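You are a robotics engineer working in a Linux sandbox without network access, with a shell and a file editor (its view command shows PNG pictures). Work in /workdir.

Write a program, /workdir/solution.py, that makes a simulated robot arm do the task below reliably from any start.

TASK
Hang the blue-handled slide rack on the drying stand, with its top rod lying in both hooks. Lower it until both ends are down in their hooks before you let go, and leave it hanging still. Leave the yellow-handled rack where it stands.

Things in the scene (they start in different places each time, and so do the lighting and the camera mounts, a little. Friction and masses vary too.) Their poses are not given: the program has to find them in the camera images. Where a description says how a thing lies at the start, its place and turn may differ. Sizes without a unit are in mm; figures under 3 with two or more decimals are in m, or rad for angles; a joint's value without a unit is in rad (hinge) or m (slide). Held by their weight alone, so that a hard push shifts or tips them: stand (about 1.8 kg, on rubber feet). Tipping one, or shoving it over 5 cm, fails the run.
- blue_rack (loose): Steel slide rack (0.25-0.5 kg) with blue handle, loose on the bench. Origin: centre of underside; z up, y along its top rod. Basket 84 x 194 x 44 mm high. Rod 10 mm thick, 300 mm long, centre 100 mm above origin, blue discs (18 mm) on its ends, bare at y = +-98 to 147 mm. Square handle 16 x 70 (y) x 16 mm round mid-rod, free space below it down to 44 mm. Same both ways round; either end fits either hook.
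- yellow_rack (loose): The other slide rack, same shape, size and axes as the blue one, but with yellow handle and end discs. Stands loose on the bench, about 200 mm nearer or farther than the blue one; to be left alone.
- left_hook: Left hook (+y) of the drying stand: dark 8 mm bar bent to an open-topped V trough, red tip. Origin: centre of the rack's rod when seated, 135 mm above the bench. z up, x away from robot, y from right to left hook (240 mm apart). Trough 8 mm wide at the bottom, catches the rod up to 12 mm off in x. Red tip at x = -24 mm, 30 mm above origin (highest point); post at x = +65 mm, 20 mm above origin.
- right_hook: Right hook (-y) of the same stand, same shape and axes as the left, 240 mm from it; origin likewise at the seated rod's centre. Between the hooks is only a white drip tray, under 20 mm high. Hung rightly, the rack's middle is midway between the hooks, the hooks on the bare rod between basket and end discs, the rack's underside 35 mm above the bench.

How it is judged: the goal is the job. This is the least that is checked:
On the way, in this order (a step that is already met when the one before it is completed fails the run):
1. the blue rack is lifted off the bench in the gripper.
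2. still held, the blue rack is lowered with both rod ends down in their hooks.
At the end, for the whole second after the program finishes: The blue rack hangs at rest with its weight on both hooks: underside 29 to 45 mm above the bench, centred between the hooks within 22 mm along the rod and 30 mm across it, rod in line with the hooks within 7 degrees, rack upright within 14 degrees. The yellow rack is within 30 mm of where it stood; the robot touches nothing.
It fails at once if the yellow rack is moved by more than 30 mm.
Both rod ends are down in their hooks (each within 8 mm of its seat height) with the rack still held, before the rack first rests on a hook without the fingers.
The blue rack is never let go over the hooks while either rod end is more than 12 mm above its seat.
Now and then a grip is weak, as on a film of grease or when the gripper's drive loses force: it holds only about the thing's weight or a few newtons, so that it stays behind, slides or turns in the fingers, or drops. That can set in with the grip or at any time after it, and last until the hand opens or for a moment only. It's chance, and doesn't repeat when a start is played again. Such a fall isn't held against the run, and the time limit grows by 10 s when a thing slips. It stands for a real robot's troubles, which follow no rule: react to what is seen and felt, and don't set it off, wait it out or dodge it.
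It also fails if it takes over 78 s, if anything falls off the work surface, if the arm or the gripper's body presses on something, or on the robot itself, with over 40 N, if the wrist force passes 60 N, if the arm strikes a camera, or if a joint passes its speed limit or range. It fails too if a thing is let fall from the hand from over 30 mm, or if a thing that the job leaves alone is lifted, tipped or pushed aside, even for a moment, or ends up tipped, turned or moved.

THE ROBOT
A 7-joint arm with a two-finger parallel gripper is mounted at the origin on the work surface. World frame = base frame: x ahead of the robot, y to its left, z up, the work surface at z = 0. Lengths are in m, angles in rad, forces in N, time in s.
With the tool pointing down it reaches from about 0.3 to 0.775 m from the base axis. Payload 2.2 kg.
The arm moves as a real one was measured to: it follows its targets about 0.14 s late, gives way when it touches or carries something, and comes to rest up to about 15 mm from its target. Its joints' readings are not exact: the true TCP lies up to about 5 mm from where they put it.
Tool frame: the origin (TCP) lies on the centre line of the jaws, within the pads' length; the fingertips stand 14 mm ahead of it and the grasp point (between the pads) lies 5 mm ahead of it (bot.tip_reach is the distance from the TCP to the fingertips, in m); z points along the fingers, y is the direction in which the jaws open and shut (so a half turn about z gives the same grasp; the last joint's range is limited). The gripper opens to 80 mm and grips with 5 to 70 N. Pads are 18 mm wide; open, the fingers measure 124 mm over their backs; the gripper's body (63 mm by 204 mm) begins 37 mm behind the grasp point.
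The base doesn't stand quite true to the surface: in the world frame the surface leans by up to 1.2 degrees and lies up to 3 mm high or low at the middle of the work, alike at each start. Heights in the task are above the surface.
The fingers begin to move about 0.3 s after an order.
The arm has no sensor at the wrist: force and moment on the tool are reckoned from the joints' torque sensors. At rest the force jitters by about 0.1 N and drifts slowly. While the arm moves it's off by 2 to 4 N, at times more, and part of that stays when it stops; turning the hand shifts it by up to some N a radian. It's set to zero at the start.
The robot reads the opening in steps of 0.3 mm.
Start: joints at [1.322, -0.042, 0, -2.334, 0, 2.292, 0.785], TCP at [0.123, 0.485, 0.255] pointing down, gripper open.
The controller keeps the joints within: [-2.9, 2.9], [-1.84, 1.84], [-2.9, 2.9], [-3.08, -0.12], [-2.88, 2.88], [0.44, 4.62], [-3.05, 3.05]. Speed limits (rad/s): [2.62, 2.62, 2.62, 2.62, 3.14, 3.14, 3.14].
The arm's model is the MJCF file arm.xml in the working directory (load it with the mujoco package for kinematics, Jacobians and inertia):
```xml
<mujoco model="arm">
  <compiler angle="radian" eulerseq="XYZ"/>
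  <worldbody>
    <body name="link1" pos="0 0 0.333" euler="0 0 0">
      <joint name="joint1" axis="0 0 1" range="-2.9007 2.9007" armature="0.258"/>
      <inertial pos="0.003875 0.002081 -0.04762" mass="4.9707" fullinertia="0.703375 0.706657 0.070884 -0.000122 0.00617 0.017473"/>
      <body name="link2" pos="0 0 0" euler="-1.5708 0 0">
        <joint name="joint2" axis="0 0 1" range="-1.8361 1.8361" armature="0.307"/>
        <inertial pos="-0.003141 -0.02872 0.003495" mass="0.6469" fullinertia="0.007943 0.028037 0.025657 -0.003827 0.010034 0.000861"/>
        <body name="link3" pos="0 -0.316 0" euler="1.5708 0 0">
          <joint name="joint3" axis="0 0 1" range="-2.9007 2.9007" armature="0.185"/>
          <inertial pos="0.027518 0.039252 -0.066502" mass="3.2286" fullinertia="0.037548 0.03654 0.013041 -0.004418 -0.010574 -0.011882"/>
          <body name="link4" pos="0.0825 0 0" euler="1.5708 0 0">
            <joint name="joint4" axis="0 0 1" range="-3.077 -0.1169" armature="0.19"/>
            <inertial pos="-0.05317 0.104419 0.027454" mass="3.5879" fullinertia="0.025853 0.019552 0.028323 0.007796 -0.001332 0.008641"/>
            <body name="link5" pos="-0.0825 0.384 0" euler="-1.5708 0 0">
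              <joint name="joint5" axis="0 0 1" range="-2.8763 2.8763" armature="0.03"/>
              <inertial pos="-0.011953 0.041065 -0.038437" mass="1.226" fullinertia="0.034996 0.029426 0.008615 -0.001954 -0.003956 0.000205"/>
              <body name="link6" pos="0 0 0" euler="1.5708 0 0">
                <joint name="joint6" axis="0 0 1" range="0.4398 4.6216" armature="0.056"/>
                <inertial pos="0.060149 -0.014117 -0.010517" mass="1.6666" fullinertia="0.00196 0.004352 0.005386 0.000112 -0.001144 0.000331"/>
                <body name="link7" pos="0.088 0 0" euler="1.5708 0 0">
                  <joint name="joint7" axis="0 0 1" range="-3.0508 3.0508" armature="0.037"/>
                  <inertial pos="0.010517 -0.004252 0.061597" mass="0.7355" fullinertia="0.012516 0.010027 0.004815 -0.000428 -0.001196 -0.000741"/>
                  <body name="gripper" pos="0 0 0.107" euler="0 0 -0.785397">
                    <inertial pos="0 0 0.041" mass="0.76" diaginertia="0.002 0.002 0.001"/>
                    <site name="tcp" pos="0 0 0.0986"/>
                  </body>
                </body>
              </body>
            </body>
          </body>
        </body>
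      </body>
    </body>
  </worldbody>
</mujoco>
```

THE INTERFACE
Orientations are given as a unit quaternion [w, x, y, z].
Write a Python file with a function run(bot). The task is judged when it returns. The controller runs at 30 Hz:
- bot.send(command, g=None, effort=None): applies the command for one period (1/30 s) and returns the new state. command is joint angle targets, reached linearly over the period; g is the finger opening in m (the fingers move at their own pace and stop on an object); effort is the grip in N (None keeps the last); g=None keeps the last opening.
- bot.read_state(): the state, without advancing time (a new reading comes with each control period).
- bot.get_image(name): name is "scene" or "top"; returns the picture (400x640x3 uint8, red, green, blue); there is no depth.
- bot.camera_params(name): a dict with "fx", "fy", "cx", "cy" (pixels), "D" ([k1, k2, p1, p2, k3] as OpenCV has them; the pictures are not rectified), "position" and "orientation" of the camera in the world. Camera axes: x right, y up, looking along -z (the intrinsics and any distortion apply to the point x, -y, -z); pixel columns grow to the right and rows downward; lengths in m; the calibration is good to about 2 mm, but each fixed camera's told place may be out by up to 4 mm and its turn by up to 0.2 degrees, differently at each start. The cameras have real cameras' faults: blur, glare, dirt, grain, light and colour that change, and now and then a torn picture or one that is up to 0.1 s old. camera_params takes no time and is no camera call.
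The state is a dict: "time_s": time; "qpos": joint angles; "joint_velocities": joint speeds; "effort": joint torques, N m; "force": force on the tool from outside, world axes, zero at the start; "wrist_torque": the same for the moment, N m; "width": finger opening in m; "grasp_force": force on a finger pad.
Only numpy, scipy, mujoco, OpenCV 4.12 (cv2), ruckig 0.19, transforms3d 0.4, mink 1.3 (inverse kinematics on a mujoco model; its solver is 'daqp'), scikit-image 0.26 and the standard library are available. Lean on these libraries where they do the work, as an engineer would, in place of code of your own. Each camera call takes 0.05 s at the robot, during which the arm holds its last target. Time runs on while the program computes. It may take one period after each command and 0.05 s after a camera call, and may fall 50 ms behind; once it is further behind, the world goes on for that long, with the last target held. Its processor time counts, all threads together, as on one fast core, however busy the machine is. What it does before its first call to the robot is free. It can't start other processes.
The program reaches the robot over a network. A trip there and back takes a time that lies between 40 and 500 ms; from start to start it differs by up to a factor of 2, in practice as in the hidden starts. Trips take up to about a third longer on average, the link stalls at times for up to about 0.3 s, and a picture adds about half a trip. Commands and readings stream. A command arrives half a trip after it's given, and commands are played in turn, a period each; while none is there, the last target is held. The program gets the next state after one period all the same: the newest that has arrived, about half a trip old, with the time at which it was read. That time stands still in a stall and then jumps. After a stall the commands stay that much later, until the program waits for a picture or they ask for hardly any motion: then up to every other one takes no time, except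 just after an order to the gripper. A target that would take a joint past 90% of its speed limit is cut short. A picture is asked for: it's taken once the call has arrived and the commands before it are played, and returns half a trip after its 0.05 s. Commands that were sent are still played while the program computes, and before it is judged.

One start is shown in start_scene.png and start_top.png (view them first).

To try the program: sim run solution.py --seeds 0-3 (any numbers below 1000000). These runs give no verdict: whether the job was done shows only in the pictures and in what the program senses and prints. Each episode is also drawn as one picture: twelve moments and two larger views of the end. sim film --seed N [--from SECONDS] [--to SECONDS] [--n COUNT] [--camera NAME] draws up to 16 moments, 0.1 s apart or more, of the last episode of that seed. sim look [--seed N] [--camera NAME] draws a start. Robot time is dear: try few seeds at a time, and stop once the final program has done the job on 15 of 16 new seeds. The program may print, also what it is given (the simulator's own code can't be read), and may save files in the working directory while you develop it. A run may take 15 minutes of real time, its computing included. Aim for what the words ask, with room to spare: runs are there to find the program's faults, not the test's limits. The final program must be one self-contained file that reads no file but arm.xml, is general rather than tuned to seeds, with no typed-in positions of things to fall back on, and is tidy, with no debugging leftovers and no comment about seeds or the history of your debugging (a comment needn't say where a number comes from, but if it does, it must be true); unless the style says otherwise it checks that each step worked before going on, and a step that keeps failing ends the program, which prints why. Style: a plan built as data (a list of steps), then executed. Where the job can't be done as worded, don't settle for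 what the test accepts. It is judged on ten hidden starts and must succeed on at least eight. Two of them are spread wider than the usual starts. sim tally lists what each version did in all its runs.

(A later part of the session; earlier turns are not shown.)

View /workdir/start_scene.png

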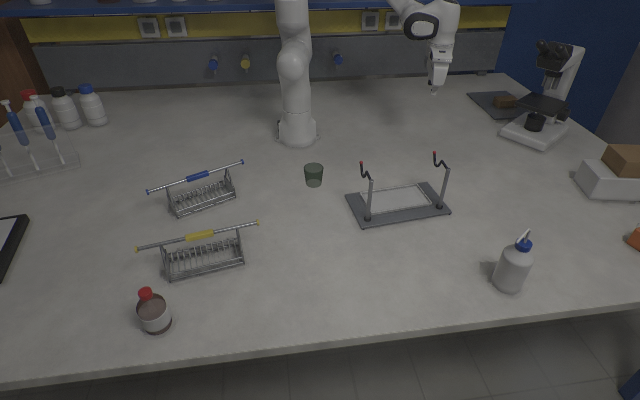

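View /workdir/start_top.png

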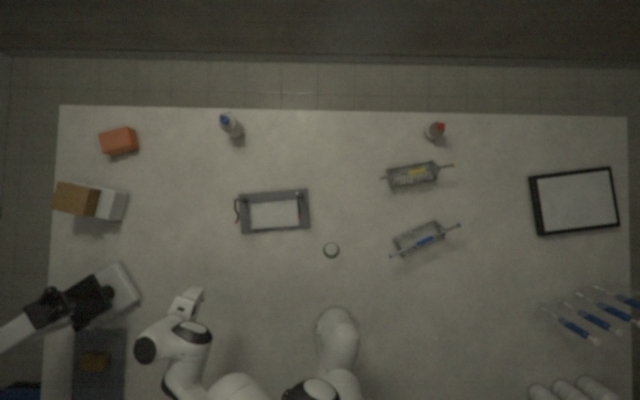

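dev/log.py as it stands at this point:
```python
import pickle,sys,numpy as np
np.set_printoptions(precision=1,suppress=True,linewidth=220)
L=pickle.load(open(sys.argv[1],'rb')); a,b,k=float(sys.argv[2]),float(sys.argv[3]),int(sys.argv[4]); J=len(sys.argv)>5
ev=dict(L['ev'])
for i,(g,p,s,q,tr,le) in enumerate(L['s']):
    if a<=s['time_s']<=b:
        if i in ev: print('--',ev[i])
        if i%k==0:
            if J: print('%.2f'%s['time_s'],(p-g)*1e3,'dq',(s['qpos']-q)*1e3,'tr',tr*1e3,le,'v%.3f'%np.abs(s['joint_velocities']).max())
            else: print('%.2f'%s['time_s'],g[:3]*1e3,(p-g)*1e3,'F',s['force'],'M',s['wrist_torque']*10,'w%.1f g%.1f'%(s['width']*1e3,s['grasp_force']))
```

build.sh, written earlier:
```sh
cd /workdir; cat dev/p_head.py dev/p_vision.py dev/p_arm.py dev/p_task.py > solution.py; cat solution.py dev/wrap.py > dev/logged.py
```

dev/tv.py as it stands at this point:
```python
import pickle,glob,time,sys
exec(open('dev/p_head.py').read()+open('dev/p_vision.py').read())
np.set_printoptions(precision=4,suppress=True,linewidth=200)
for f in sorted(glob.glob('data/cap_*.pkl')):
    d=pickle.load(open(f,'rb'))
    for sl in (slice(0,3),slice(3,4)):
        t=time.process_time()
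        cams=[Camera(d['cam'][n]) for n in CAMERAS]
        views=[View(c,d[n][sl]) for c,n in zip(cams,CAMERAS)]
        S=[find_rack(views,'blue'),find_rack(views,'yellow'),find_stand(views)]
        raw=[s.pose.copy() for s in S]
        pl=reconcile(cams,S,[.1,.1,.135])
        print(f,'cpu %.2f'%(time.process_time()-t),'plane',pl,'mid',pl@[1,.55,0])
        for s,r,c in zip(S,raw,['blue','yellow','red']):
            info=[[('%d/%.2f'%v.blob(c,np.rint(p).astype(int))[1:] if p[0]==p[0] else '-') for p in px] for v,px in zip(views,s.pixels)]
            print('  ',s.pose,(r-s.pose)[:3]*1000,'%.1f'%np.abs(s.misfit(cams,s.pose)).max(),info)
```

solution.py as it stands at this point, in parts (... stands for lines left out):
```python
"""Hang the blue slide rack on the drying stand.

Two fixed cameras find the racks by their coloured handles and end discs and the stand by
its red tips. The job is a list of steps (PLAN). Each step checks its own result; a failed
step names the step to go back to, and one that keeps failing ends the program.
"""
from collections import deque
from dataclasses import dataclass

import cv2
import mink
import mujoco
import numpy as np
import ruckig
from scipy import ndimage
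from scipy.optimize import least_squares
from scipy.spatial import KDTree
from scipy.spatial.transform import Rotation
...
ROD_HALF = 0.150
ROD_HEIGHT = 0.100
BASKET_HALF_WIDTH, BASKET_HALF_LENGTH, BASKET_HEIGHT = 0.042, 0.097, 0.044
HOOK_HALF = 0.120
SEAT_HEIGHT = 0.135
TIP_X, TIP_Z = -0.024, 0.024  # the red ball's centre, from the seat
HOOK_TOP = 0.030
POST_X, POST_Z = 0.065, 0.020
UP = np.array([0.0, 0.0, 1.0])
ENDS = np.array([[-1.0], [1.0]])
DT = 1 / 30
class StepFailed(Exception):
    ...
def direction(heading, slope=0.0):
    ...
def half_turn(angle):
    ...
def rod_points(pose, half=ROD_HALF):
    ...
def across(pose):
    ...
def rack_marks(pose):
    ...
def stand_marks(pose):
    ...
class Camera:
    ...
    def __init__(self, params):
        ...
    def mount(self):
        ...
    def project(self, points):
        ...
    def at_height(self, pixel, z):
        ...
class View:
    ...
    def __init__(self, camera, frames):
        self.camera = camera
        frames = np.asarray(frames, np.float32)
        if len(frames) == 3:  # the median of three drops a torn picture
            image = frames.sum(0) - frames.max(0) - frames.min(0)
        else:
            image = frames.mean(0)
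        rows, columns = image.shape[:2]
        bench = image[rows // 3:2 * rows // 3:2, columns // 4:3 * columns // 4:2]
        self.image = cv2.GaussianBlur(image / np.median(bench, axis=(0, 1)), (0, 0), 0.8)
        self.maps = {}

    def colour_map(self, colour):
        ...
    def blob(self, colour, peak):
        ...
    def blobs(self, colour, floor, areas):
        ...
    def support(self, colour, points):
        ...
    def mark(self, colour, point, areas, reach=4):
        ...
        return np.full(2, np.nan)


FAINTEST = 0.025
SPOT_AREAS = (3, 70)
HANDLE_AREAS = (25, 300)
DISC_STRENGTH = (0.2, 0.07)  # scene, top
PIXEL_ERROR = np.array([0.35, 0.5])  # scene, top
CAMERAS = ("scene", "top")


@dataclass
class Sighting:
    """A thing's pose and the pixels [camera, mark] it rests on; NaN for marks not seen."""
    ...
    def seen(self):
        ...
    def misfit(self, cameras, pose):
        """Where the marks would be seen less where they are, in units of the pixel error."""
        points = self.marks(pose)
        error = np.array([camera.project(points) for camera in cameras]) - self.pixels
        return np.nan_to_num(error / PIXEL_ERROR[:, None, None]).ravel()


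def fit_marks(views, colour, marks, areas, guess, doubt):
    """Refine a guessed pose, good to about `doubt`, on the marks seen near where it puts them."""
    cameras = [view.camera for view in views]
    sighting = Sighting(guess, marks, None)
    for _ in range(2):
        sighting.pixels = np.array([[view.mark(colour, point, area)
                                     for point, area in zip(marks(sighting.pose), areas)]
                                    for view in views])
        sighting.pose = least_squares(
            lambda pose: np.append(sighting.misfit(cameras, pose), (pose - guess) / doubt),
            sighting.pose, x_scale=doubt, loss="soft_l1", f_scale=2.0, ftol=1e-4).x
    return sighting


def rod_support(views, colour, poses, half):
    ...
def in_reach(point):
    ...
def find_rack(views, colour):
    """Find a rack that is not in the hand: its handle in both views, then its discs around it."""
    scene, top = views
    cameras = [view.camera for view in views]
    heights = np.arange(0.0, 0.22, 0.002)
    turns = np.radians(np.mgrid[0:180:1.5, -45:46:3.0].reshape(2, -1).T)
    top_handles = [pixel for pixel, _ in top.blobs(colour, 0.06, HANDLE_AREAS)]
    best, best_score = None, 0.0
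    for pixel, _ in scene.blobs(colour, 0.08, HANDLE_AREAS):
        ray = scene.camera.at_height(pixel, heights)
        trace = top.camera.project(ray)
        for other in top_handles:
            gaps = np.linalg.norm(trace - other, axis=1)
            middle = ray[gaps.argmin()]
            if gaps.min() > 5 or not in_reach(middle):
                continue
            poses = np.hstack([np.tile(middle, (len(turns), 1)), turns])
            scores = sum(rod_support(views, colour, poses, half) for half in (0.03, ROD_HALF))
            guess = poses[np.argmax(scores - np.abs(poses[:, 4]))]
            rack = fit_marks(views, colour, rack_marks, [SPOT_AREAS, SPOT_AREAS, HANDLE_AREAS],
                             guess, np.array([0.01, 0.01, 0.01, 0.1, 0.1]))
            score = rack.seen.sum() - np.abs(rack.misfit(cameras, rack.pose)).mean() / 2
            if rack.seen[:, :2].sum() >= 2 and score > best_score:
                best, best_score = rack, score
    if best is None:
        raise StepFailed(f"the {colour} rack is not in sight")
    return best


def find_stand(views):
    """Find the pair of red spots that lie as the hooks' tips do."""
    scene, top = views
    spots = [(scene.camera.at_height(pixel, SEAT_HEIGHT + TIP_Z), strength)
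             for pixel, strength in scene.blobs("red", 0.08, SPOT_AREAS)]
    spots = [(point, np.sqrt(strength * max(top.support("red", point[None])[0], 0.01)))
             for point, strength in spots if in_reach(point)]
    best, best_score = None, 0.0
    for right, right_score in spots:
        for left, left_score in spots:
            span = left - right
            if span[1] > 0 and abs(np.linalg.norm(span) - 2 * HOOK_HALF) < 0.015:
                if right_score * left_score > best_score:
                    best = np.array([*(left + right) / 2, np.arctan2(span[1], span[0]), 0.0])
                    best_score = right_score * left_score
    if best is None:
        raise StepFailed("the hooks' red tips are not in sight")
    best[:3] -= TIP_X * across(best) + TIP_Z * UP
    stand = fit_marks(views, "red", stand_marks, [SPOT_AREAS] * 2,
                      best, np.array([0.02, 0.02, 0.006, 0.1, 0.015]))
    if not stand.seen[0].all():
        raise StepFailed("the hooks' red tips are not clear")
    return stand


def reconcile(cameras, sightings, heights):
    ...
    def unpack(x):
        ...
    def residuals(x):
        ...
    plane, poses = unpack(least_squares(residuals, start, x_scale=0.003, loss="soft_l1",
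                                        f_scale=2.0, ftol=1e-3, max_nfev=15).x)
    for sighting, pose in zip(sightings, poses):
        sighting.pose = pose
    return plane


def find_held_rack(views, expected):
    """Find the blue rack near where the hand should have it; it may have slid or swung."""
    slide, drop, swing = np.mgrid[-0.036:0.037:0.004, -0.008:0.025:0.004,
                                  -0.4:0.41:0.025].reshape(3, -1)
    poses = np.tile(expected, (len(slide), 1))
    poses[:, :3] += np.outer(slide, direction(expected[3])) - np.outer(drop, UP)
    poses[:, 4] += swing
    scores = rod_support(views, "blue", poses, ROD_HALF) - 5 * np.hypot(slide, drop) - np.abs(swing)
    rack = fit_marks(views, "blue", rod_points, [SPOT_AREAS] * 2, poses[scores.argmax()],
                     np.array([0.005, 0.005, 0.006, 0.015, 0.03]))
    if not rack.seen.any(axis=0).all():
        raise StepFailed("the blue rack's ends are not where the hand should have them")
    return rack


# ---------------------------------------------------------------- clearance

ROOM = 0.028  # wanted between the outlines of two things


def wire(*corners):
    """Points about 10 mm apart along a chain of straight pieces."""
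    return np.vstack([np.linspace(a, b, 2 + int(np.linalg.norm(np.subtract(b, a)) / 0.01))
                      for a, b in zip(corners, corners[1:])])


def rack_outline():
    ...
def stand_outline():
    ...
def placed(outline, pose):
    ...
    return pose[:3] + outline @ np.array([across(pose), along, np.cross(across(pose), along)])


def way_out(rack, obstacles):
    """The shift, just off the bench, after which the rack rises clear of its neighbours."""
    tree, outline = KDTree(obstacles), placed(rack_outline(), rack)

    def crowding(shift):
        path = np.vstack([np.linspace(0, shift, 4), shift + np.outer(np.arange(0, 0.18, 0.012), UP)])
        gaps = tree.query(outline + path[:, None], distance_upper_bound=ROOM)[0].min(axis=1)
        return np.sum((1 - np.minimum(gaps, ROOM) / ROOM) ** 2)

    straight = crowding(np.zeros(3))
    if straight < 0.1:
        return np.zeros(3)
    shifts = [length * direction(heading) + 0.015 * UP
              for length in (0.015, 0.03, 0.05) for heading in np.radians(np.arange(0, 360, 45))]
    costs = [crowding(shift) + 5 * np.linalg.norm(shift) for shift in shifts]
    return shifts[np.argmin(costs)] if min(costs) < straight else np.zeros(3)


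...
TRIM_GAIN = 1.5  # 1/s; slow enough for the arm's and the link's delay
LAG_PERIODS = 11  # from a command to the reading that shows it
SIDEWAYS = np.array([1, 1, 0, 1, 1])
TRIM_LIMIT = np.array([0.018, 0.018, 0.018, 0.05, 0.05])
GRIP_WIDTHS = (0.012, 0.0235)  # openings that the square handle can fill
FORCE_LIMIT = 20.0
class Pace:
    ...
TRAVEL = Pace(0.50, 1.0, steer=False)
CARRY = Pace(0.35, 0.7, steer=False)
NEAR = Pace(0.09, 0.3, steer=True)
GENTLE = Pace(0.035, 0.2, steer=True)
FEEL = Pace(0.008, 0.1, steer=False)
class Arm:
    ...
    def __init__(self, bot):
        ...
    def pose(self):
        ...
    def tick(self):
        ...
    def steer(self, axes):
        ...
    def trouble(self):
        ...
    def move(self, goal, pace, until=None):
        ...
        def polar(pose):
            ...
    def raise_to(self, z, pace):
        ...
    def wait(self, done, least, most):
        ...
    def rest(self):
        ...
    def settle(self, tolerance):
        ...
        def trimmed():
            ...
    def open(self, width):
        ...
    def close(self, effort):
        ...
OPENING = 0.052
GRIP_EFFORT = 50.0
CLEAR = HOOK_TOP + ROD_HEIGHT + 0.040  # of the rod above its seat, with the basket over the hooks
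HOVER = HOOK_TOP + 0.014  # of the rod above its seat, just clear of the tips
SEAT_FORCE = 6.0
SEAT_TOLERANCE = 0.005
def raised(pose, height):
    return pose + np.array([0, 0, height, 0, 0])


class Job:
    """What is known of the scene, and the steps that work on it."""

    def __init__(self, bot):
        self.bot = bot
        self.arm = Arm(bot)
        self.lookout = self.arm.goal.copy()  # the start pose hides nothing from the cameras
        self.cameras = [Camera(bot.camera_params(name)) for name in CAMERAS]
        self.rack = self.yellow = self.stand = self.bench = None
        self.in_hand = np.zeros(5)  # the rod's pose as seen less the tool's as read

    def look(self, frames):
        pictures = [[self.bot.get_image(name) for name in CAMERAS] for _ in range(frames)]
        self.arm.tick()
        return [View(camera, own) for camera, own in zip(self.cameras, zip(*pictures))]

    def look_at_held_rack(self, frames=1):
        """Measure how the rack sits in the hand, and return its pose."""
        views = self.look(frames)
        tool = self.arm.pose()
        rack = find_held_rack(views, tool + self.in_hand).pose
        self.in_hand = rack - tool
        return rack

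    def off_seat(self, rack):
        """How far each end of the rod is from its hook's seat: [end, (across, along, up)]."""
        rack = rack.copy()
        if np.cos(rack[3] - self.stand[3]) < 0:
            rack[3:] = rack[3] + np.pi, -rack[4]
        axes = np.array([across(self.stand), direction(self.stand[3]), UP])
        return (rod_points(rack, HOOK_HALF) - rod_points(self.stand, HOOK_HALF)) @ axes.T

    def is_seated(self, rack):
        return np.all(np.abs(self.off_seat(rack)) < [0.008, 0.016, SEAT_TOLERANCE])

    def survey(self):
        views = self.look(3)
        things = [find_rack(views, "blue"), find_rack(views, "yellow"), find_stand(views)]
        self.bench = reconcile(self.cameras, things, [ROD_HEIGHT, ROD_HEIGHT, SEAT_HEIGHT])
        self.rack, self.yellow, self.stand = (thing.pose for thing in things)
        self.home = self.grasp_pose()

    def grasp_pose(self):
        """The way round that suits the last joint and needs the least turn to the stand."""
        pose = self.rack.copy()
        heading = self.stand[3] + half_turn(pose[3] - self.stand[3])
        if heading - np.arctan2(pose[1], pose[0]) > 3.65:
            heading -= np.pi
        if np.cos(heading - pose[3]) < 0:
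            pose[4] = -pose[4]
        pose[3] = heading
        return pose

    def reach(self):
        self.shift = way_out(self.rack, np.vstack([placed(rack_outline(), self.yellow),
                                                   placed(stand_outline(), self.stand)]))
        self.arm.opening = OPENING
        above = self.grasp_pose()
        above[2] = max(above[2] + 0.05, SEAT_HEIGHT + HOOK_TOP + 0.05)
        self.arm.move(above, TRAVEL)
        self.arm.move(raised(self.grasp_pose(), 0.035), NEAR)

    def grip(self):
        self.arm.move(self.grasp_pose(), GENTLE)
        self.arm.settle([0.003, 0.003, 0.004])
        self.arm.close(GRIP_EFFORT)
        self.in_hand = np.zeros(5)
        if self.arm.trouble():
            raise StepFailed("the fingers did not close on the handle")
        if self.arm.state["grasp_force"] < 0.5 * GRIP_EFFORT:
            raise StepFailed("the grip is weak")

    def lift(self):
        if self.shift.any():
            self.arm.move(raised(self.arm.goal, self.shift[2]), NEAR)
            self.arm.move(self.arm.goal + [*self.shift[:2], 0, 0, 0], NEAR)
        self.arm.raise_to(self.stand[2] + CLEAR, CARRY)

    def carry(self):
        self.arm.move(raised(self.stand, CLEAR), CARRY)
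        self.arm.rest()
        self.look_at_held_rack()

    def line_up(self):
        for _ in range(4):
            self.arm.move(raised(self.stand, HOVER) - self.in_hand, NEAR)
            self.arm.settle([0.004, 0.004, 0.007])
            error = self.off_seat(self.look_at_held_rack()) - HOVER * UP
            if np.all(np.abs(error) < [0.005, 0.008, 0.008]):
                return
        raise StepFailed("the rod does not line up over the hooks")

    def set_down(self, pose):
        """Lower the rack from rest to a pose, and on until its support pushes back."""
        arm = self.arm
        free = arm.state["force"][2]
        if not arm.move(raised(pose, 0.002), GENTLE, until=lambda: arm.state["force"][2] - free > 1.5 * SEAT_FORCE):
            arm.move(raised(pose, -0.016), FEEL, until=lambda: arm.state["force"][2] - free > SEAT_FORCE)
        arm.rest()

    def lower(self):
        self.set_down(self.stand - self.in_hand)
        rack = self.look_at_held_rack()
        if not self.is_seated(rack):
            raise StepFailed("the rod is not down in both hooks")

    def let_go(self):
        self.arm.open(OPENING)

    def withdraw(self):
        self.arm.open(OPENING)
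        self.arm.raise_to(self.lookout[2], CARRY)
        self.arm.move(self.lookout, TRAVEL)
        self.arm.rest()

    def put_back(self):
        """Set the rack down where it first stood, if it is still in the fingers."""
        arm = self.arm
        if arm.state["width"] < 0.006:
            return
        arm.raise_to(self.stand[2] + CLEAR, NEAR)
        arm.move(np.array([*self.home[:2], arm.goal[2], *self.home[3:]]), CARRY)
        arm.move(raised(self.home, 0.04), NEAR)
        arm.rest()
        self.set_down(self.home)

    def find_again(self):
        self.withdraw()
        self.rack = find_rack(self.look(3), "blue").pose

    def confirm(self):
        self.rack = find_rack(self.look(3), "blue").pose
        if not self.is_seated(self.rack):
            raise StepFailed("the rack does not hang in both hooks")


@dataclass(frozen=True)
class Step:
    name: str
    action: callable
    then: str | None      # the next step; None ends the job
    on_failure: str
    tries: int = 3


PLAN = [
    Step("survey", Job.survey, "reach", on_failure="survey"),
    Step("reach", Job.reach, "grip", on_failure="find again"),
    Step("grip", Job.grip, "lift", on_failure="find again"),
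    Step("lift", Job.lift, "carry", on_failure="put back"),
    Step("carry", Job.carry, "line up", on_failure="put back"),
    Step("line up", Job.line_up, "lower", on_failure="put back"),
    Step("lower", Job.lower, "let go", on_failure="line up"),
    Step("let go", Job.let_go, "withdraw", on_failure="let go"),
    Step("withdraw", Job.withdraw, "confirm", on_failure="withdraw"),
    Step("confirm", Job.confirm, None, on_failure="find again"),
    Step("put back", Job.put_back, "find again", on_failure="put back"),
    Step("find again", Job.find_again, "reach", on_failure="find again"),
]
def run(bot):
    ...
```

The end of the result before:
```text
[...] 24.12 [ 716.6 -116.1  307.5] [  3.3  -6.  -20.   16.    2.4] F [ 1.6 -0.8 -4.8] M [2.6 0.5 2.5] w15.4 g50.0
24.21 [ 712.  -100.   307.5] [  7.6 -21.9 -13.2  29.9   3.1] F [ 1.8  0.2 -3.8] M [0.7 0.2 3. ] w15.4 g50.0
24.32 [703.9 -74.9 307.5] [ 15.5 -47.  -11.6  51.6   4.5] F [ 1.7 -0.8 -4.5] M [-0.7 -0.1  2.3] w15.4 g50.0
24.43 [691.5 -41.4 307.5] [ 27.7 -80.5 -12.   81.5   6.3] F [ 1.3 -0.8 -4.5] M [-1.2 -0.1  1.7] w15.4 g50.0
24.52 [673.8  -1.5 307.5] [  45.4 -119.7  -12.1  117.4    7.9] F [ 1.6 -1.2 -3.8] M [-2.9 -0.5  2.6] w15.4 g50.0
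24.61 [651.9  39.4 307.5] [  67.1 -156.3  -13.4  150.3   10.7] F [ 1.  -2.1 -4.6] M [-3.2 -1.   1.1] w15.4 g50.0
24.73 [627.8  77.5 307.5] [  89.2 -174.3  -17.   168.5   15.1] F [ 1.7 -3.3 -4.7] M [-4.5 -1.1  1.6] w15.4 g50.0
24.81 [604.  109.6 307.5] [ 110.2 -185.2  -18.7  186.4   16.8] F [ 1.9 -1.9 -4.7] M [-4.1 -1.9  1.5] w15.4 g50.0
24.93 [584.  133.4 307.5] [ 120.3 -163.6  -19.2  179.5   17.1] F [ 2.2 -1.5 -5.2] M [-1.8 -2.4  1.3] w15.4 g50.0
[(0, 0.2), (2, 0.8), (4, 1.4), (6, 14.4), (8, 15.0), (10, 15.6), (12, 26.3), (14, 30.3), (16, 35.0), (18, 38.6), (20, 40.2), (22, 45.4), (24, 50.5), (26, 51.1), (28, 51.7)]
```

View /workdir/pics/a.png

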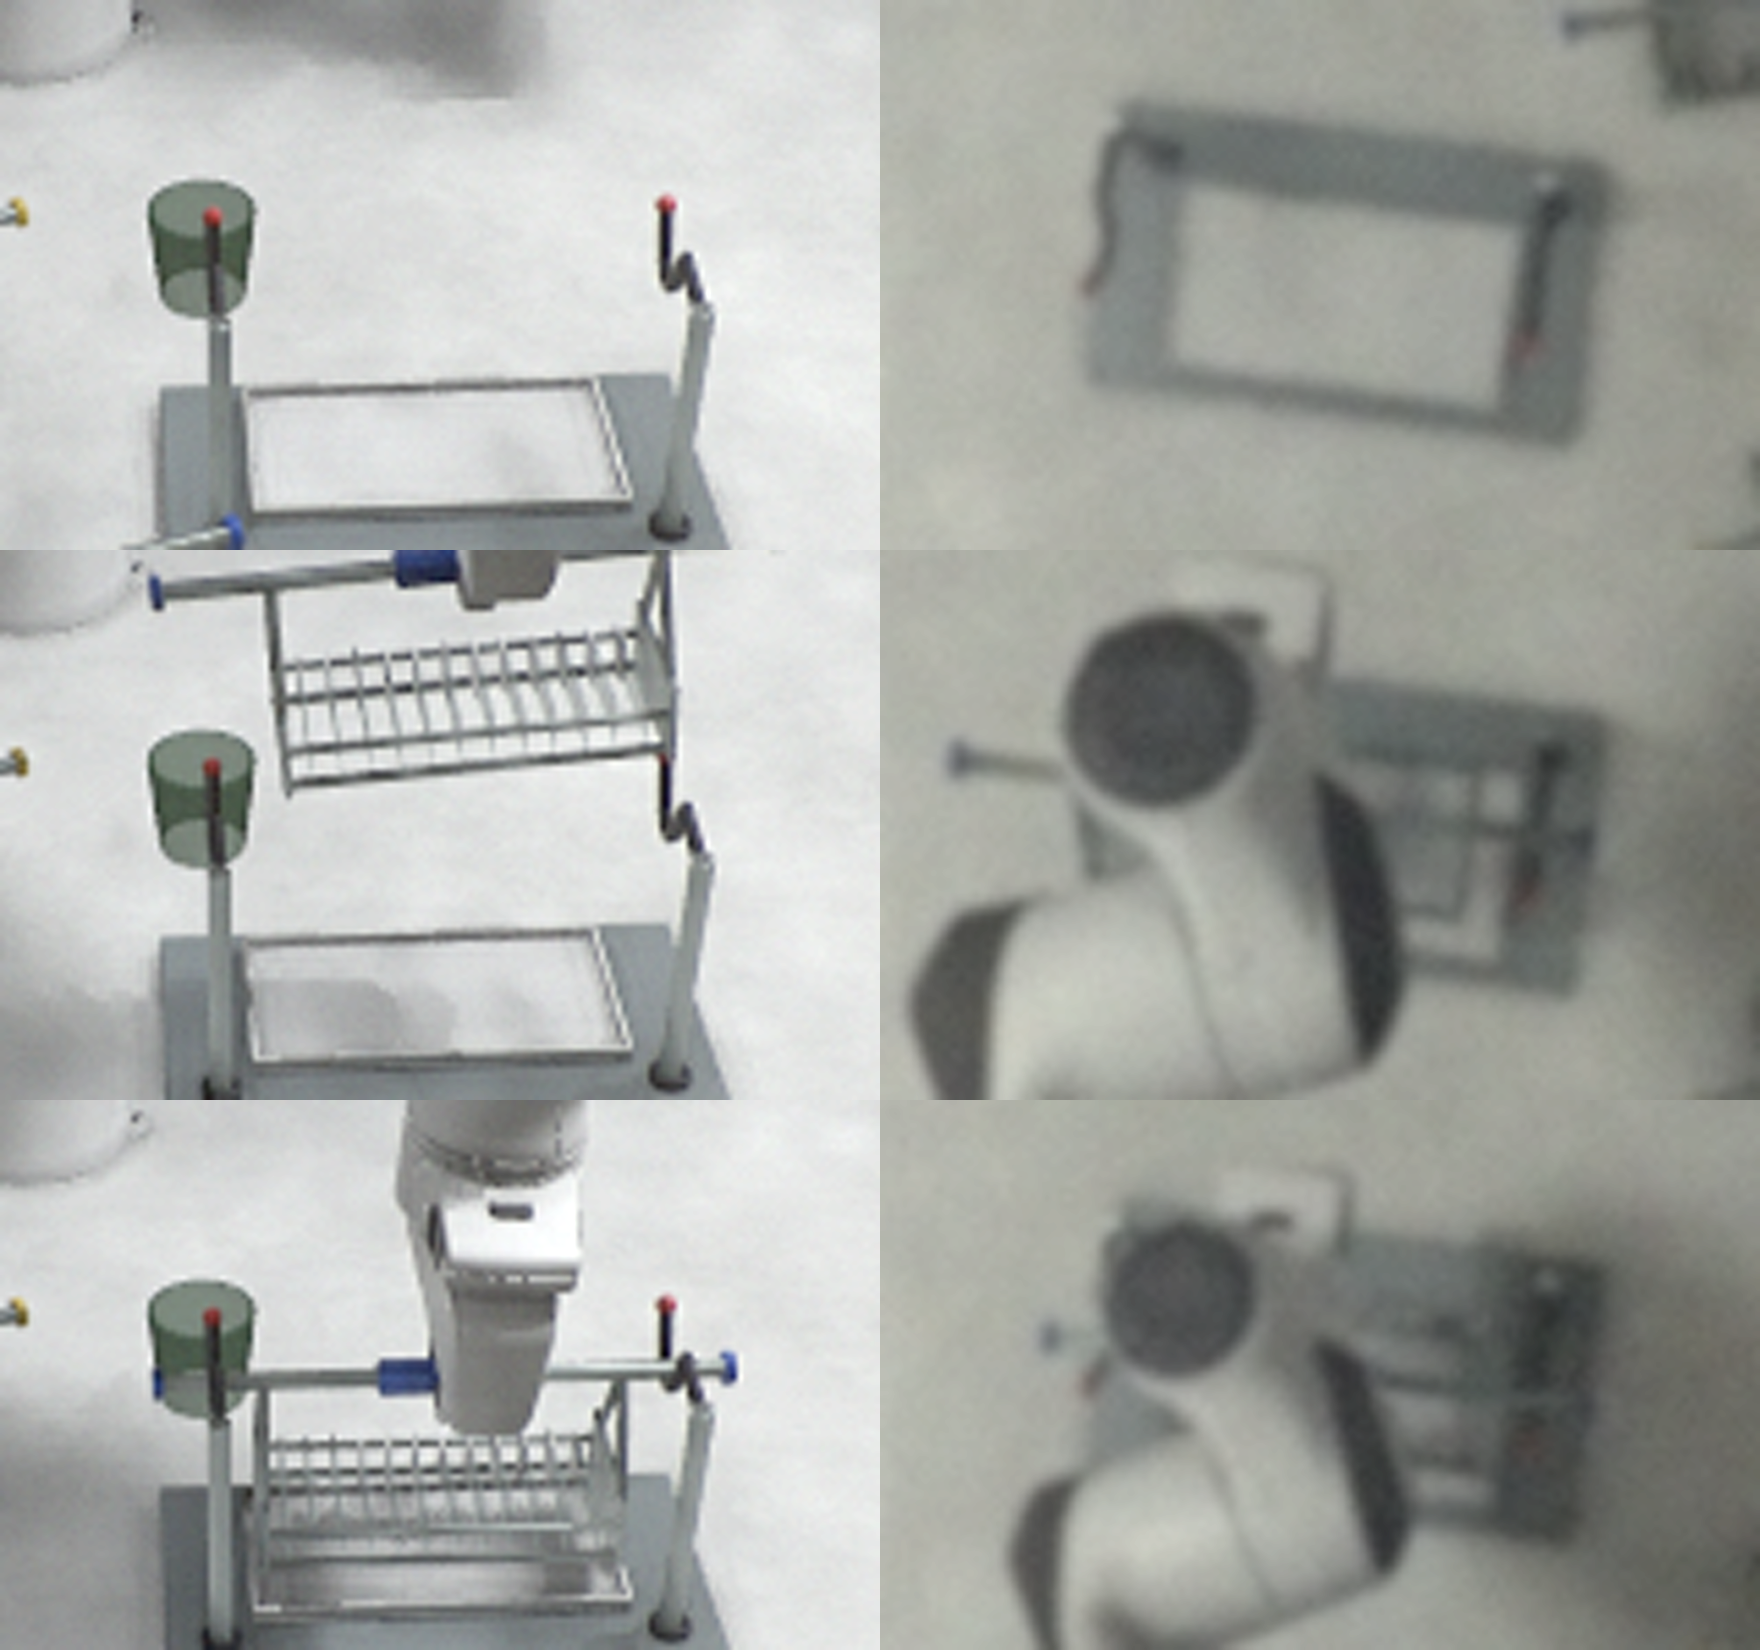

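```bash
cd /workdir; python dev/log.py data/run_215140940.pkl 24.3 26 2; sim film --seed 13 --from 22.8 --to 26 --n 12
```

```text
24.32 [703.9 -74.9 307.5] [ 15.5 -47.  -11.6  51.6   4.5] F [ 1.7 -0.8 -4.5] M [-0.7 -0.1  2.3] w15.4 g50.0
24.40 [696.2 -53.4 307.5] [ 23.  -68.4 -11.9  70.6   5.8] F [ 1.2 -0.6 -4.3] M [-1.2 -0.1  1.8] w15.4 g50.0
24.47 [686.1 -28.6 307.5] [ 33.  -93.2 -12.   93.2   6.8] F [ 1.1 -1.1 -4.2] M [-1.3 -0.3  1.7] w15.4 g50.0
24.52 [673.8  -1.5 307.5] [  45.4 -119.7  -12.1  117.4    7.9] F [ 1.6 -1.2 -3.8] M [-2.9 -0.5  2.6] w15.4 g50.0
24.57 [659.5  26.  307.5] [  59.6 -145.3  -12.7  140.5    9.5] F [ 1.3 -1.7 -4.6] M [-2.4 -0.5  1.7] w15.4 g50.0
24.65 [644.1  52.5 307.5] [  74.5 -164.8  -14.6  157.8   12.5] F [ 2.6 -2.6 -3.6] M [-5.3 -0.8  3.5] w15.4 g50.0
24.73 [627.8  77.5 307.5] [  89.2 -174.3  -17.   168.5   15.1] F [ 1.7 -3.3 -4.7] M [-4.5 -1.1  1.6] w15.4 g50.0
24.80 [611.7  99.8 307.5] [ 103.  -178.1  -18.5  177.2   16.4] F [ 2.2 -4.2 -4.6] M [-4.8 -1.7  1.7] w15.4 g50.0
24.84 [596.9 118.5 307.5] [ 115.3 -182.5  -19.1  187.6   17.1] F [ 1.9 -2.7 -4.6] M [-4.1 -2.   1.3] w15.4 g50.0
24.93 [584.  133.4 307.5] [ 120.3 -163.6  -19.2  179.5   17.1] F [ 2.2 -1.5 -5.2] M [-1.8 -2.4  1.3] w15.4 g50.0
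24.98 [573.5 144.9 307.5] [ 122.5 -148.4  -18.7  174.1   16.8] F [ 2.6 -0.  -4.5] M [-2.1 -2.6  1.4] w15.4 g50.0
25.07 [565.3 153.4 307.5] [ 114.7 -117.3  -17.2  155.2   15.5] F [ 2.7  0.3 -5.7] M [ 1.5 -2.3  2.2] w15.4 g50.0
25.12 [559.7 159.  307.5] [106.5 -96.  -15.9 141.4  14.3] F [ 4.1  0.7 -3.4] M [-0.5 -2.   4.6] w15.4 g50.0
25.20 [556.7 162.  307.5] [ 89.8 -67.4 -14.4 118.6  12.1] F [ 1.3  1.2 -3.5] M [ 0.8 -1.1  1.5] w15.4 g50.0
25.25 [555.7 163.  307.5] [ 77.2 -50.2 -13.5 103.2  10.4] F [ 1.7  2.  -4.4] M [ 2.  -0.7  2.5] w15.4 g50.0
25.32 [555.6 163.1 307.5] [ 57.3 -28.1 -12.6  80.5   7.7] F [ 0.6  2.5 -4.4] M [2.2 0.3 2. ] w15.4 g50.0
25.40 [555.6 163.1 307.5] [ 39.4 -12.2 -12.   61.    5.3] F [ 0.4  1.9 -3.7] M [1.7 0.9 2.7] w15.4 g50.0
25.46 [555.6 163.1 307.5] [ 27.8  -3.7 -11.8  48.3   3.7] F [ 0.6  2.2 -3.9] M [1.4 1.  2.4] w15.4 g50.0
25.52 [555.6 163.1 307.5] [ 18.4   1.8 -11.8  38.1   2.5] F [-0.4  1.5 -4.4] M [1.3 1.  1.5] w15.4 g50.0
25.57 [555.6 163.1 307.5] [ 11.4   4.7 -11.9  30.2   1.6] F [ 0.5  2.2 -4.6] M [1.1 1.  2.4] w15.4 g50.0
25.67 [555.6 163.1 307.5] [  4.9   5.4 -12.3  22.3   1. ] F [ 0.9  1.2 -4.4] M [0.  0.5 2.9] w15.4 g50.0
25.72 [555.6 163.1 307.5] [  3.3   4.6 -12.6  19.8   0.9] F [ 0.7  0.9 -4. ] M [-1.6  0.   1.9] w15.4 g50.0
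25.79 [555.6 163.1 307.5] [  2.4   3.5 -13.1  17.6   0.7] F [ 1.   0.3 -3.9] M [-1.6 -0.3  2. ] w15.4 g50.0
25.87 [555.6 163.1 307.5] [  2.4   2.7 -13.7  16.2   0.5] F [ 1.9  1.3 -3.3] M [-2.5 -0.5  2.6] w15.4 g50.0
25.93 [555.6 163.1 307.5] [  2.5   2.3 -14.   15.6   0.5] F [ 1.8  1.7 -4.5] M [-0.9 -0.9  2.3] w15.4 g50.0
25.99 [555.6 163.1 307.5] [  2.5   2.1 -14.1  15.2   0.5] F [ 1.6  1.9 -3.9] M [-1.6 -0.8  1.9] w15.4 g50.0
picture: /workdir/pics/part_0_13.png
```

View /workdir/pics/part_0_13.png

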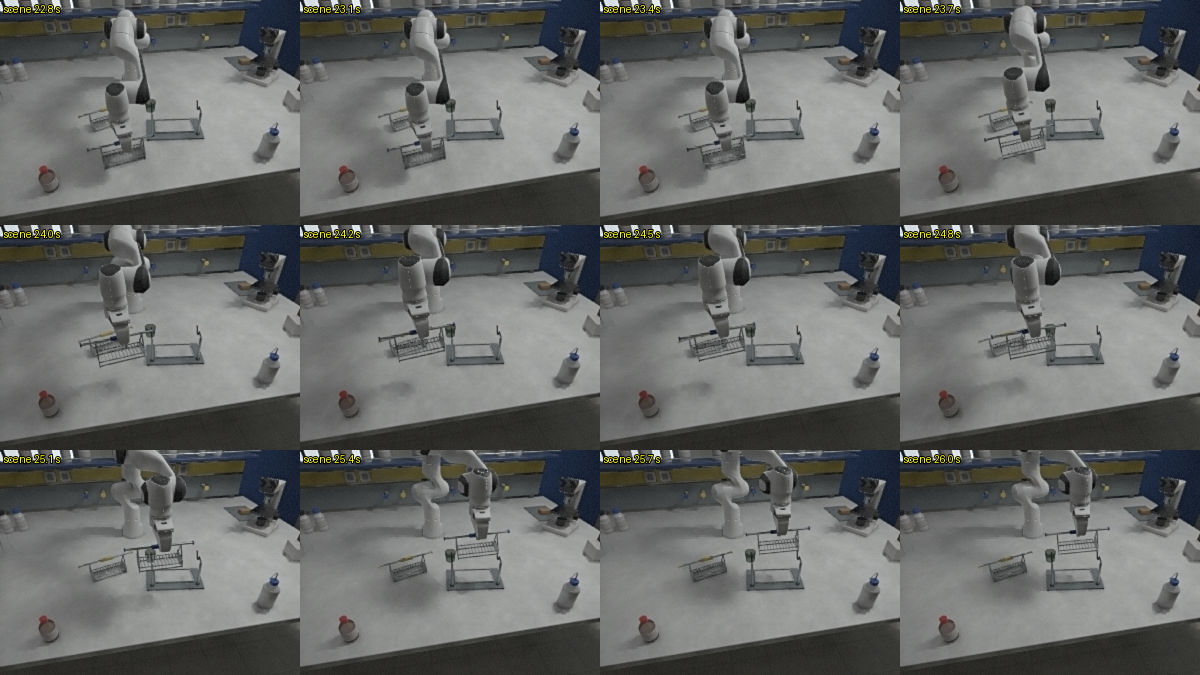

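```bash
cd /workdir; python - <<'E'
s=open('dev/p_geo.py').read()
s=s.replace("about 10 mm apart","about 5 mm apart").replace("/ 0.01))","/ 0.005))")
a=s.index('    def crowding')
s=s[:a]+'''    def gap(path):
        """The least distance to an obstacle as the rack is moved by each offset of a path."""
        return min(tree.query(outline + path[:, None], distance_upper_bound=ROOM)[0].min(), ROOM)

    rise = np.outer(np.arange(0, 0.18, 0.008), UP)
    if gap(rise) > gap(rise[:1]) - 0.003:
        return np.zeros(3)
    shifts = [np.zeros(3)] + [length * direction(heading) for length in (0.015, 0.03, 0.05)
                              for heading in np.radians(np.arange(0, 360, 45))]
    return max(shifts, key=lambda shift: min(gap(np.linspace(0, shift, 10) + SKIM * UP),
                                             gap(rise[2:] + shift)) - 0.05 * np.linalg.norm(shift))

'''
s=s.replace("ROOM = 0.028  # wanted between the outlines of two things\n","ROOM = 0.028  # wanted between the outlines of two things\nSKIM = 0.012  # height at which the rack is slid out from under something\n")
s=s.replace("The shift, just off the bench, after which the rack rises clear of its neighbours.","The level shift, if any, that lets the rack rise clear of its neighbours.")
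open('dev/p_geo.py','w').write(s)

s=open('dev/p_vision.py').read()
s=s.replace("np.array([0.35, 0.5])","np.array([0.35, 0.7])")
s=s.replace('''def fit_marks(views, colour, marks, areas, guess, doubt):
    """Refine a guessed pose, good to about `doubt`, on the marks seen near where it puts them."""
    cameras = [view.camera for view in views]
''','''def fit_marks(views, colour, marks, areas, guess, doubt, prior=None):
    """Refine a guessed pose on the marks seen near where it puts them.

    What they leave open is taken from `prior` (else the guess), which is good to about
    `doubt`: [across, along, up, heading, slope].
    """
    cameras = [view.camera for view in views]
    prior = guess if prior is None else prior
    weights = np.eye(5)
    weights[:2, :2] = across(prior)[:2], direction(prior[3])[:2]
    weights /= np.array(doubt)[:, None]
''').replace("(pose - guess) / doubt)","weights @ (pose - prior))").replace("x_scale=doubt, loss","x_scale=0.01, loss")
s=s.replace("np.array([0.01, 0.01, 0.01, 0.1, 0.1])","[0.01, 0.01, 0.01, 0.1, 0.1]").replace("np.array([0.02, 0.02, 0.006, 0.1, 0.015])","[0.02, 0.02, 0.006, 0.1, 0.015]")
s=s.replace("def find_held_rack(views, expected):","def find_held_rack(views, expected, doubt):").replace("np.array([0.005, 0.005, 0.006, 0.015, 0.03]))","doubt, prior=expected)")
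s+='''
def restlessness(camera, frames, rack):
    """How much the pictures differ from one another where a rack's basket is."""
    basket = placed(rack_outline(), rack)
    corners = camera.project(basket[basket[:, 2] < rack[2] - 0.04])
    left, top, width, height = cv2.boundingRect(corners.astype(np.int32))
    crops = np.array([frame[top:top + height, left:left + width].mean(axis=2) for frame in frames])
    crops = ndimage.gaussian_filter(crops / crops.mean(axis=(1, 2), keepdims=True), (0, 0.8, 0.8))
    return np.median([np.std(a - b) for a, b in combinations(crops, 2)])

'''
s=s.replace("        self.camera = camera\n        frames = np.asarray(frames, np.float32)","        self.camera, self.frames = camera, frames\n        frames = np.asarray(frames, np.float32)")
open('dev/p_vision.py','w').write(s)
s=open('dev/p_head.py').read().replace("import dataclass\n","import dataclass\nfrom itertools import combinations\n");open('dev/p_head.py','w').write(s)
E
sh dev/build.sh; cat > dev/replay.py <<'E'
import pickle,sys,glob,numpy as np
exec(open('solution.py').read())
np.set_printoptions(precision=1,suppress=True,linewidth=220)
allo=[]
for f in sorted(glob.glob('data/run_*.pkl'))[4:]:
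    L=pickle.load(open(f,'rb'))
    if L['ev'][-1][1]!='confirm' or any(n=='find again' for _,n in L['ev']) and '215140940' not in f: continue
    cams=[Camera(L['cam'][n]) for n in CAMERAS]
    V=lambda ims:[View(c,[i for t,m,i in ims if m==n]) for c,n in zip(cams,CAMERAS)]
    v=V(L['img'][:6]); S=[find_rack(v,'blue'),find_rack(v,'yellow'),find_stand(v)]
    pl=reconcile(cams,S,[.1,.1,.135]); st=S[2].pose
    ax=np.array([across(st),direction(st[3]),UP]); off=lambda r:((rod_points(r,.12)-rod_points(st,.12))@ax.T*1e3).ravel()
    ih=np.zeros(5); T=np.array([s[2]['time_s'] for s in L['s']]); out=''
    k0=12 if '215140940' in f else 6
    for k in range(k0,len(L['img'])-6,2):
        tool=L['s'][np.searchsorted(T,L['img'][k][0])][1]
        r=find_held_rack(V(L['img'][k:k+2]),tool+ih,[.004,.006,.006,.012,.03] if k==k0 else eval(sys.argv[1])).pose; ih=r-tool
        if off(r)[2]<15: o=off(r); out+=str(o); allo.append(o)
    v2=V(L['img'][-6:]); r=find_rack(v2,'blue')
    print(f[-13:],out,'free',off(r.pose),'rest %.4f %.4f'%(restlessness(cams[0],v2[0].frames,r.pose),restlessness(cams[0],v2[0].frames,S[1].pose)),'stand',(find_stand(v2).pose-st)*1e3, way_out(r.pose,placed(stand_outline(),st))*1e3, way_out(S[0].pose,np.vstack([placed(stand_outline(),st),placed(rack_outline(),S[1].pose)]))*1e3)
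print(np.mean(allo,0),np.std(allo,0))
E
python dev/replay.py "[.0015,.004,.003,.006,.02]"
```

```text
214923101.pkl [-0.1 -0.2 -0.2  0.4 -0.2  0.5] free [-1.1 -0.8 -0.5  0.2 -0.8  0.4] rest 0.0120 0.0130 stand [-0.3  0.2 -0.4  0.2 -0.2] [0. 0. 0.] [0. 0. 0.]
214924034.pkl [-0.6 -1.8  0.8 -1.1 -1.9  1.5] free [-1.7 -2.5  1.5  0.3 -2.5  3.2] rest 0.0139 0.0110 stand [-0.1  0.1 -0.4  0.7 -2.5] [0. 0. 0.] [0. 0. 0.]
214924162.pkl [ 1.2  0.4 -0.2  2.3  0.4  2.5] free [-0.6  0.8 -1.6  0.5  0.8  1.9] rest 0.0152 0.0232 stand [-0.5  0.2 -0.6 -0.5 -0.6] [0. 0. 0.] [0. 0. 0.]
214924622.pkl [-0.1 -0.   0.7 -0.4 -0.   0.2] free [-0.7  0.4  1.1 -0.9  0.4  0.7] rest 0.0335 0.0245 stand [ 0.   0.4 -0.   6.3 -5. ] [0. 0. 0.] [0. 0. 0.]
215040811.pkl [-2.3 -0.5  0.4  1.4 -0.5  1.3] free [-2.7  0.7  0.6  0.1  0.7  0.6] rest 0.0158 0.0228 stand [ 0.2 -0.2  0.5 -2.7  0.4] [0. 0. 0.] [0. 0. 0.]
215041930.pkl [-1.9 -1.6  0.1 -0.9 -1.6  0.5] free [-1.1 -0.8  0.6 -0.8 -0.8  0.9] rest 0.0090 0.0069 stand [ 0.9 -0.4  0.6 -2.   0.6] [0. 0. 0.] [0. 0. 0.]
215042020.pkl [-0.  -0.9 -0.7  0.3 -0.9  0.5] free [-2.2 -0.4 -1.4 -0.9 -0.5  0.9] rest 0.0026 0.0023 stand [ 0.1  0.1  0.2  0.4 -0.4] [0. 0. 0.] [0. 0. 0.]
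215043247.pkl [-0.5 -1.1 -0.3  0.  -1.1  0.6] free [-2.5 -1.5 -1.7  0.4 -1.6  0.7] rest 0.0089 0.0055 stand [-0.4  0.2 -0.3 -0.6  0.3] [0. 0. 0.] [0. 0. 0.]
215065213.pkl [-0.3  0.5  0.9  0.8  0.5  1.6] free [-1.9  0.5 -0.1  0.6  0.4  0.9] rest 0.0042 0.0047 stand [-0.2  0.2 -0.3 -1.5  0.7] [0. 0. 0.] [0. 0. 0.]
215065390.pkl [-1.1 -1.  -0.3 -0.7 -1.  -1.1] free [-0.7 -0.2  0.3 -2.2 -0.2 -1.4] rest 0.0068 0.0069 stand [-0.4  0.4 -0.5  3.1 -2.7] [0. 0. 0.] [0. 0. 0.]
215066296.pkl [-0.2 -0.7  1.  -0.6 -0.7 -0.7] free [-4.5 -1.4 -1.4 -0.6 -1.5 -0.7] rest 0.0035 0.0055 stand [-0.8  0.5 -0.8  4.9 -4.5] [0. 0. 0.] [0. 0. 0.]
215066540.pkl [ 2.  -2.7  3.9  0.2 -2.7  2. ] free [ 0.1 -2.5  2.4 -1.5 -2.5  0.2] rest 0.0032 0.0024 stand [ 0.2 -0.   0.2  2.  -2.8] [0. 0. 0.] [0. 0. 0.]
215140940.pkl [-1.7  1.2 -2.2 -1.3  1.2 -1.2][-2.7 -0.9 -0.9 -2.1 -0.9  0.2] free [-1.4 -1.2  0.8 -1.3 -1.2  0.7] rest 0.0042 0.0038 stand [-0.3  0.3 -0.4  6.2 -4.6] [0. 0. 0.] [0. 0. 0.]
[-0.6 -0.7  0.2 -0.1 -0.7  0.6] [1.2 1.  1.3 1.1 1.  1.1]
```

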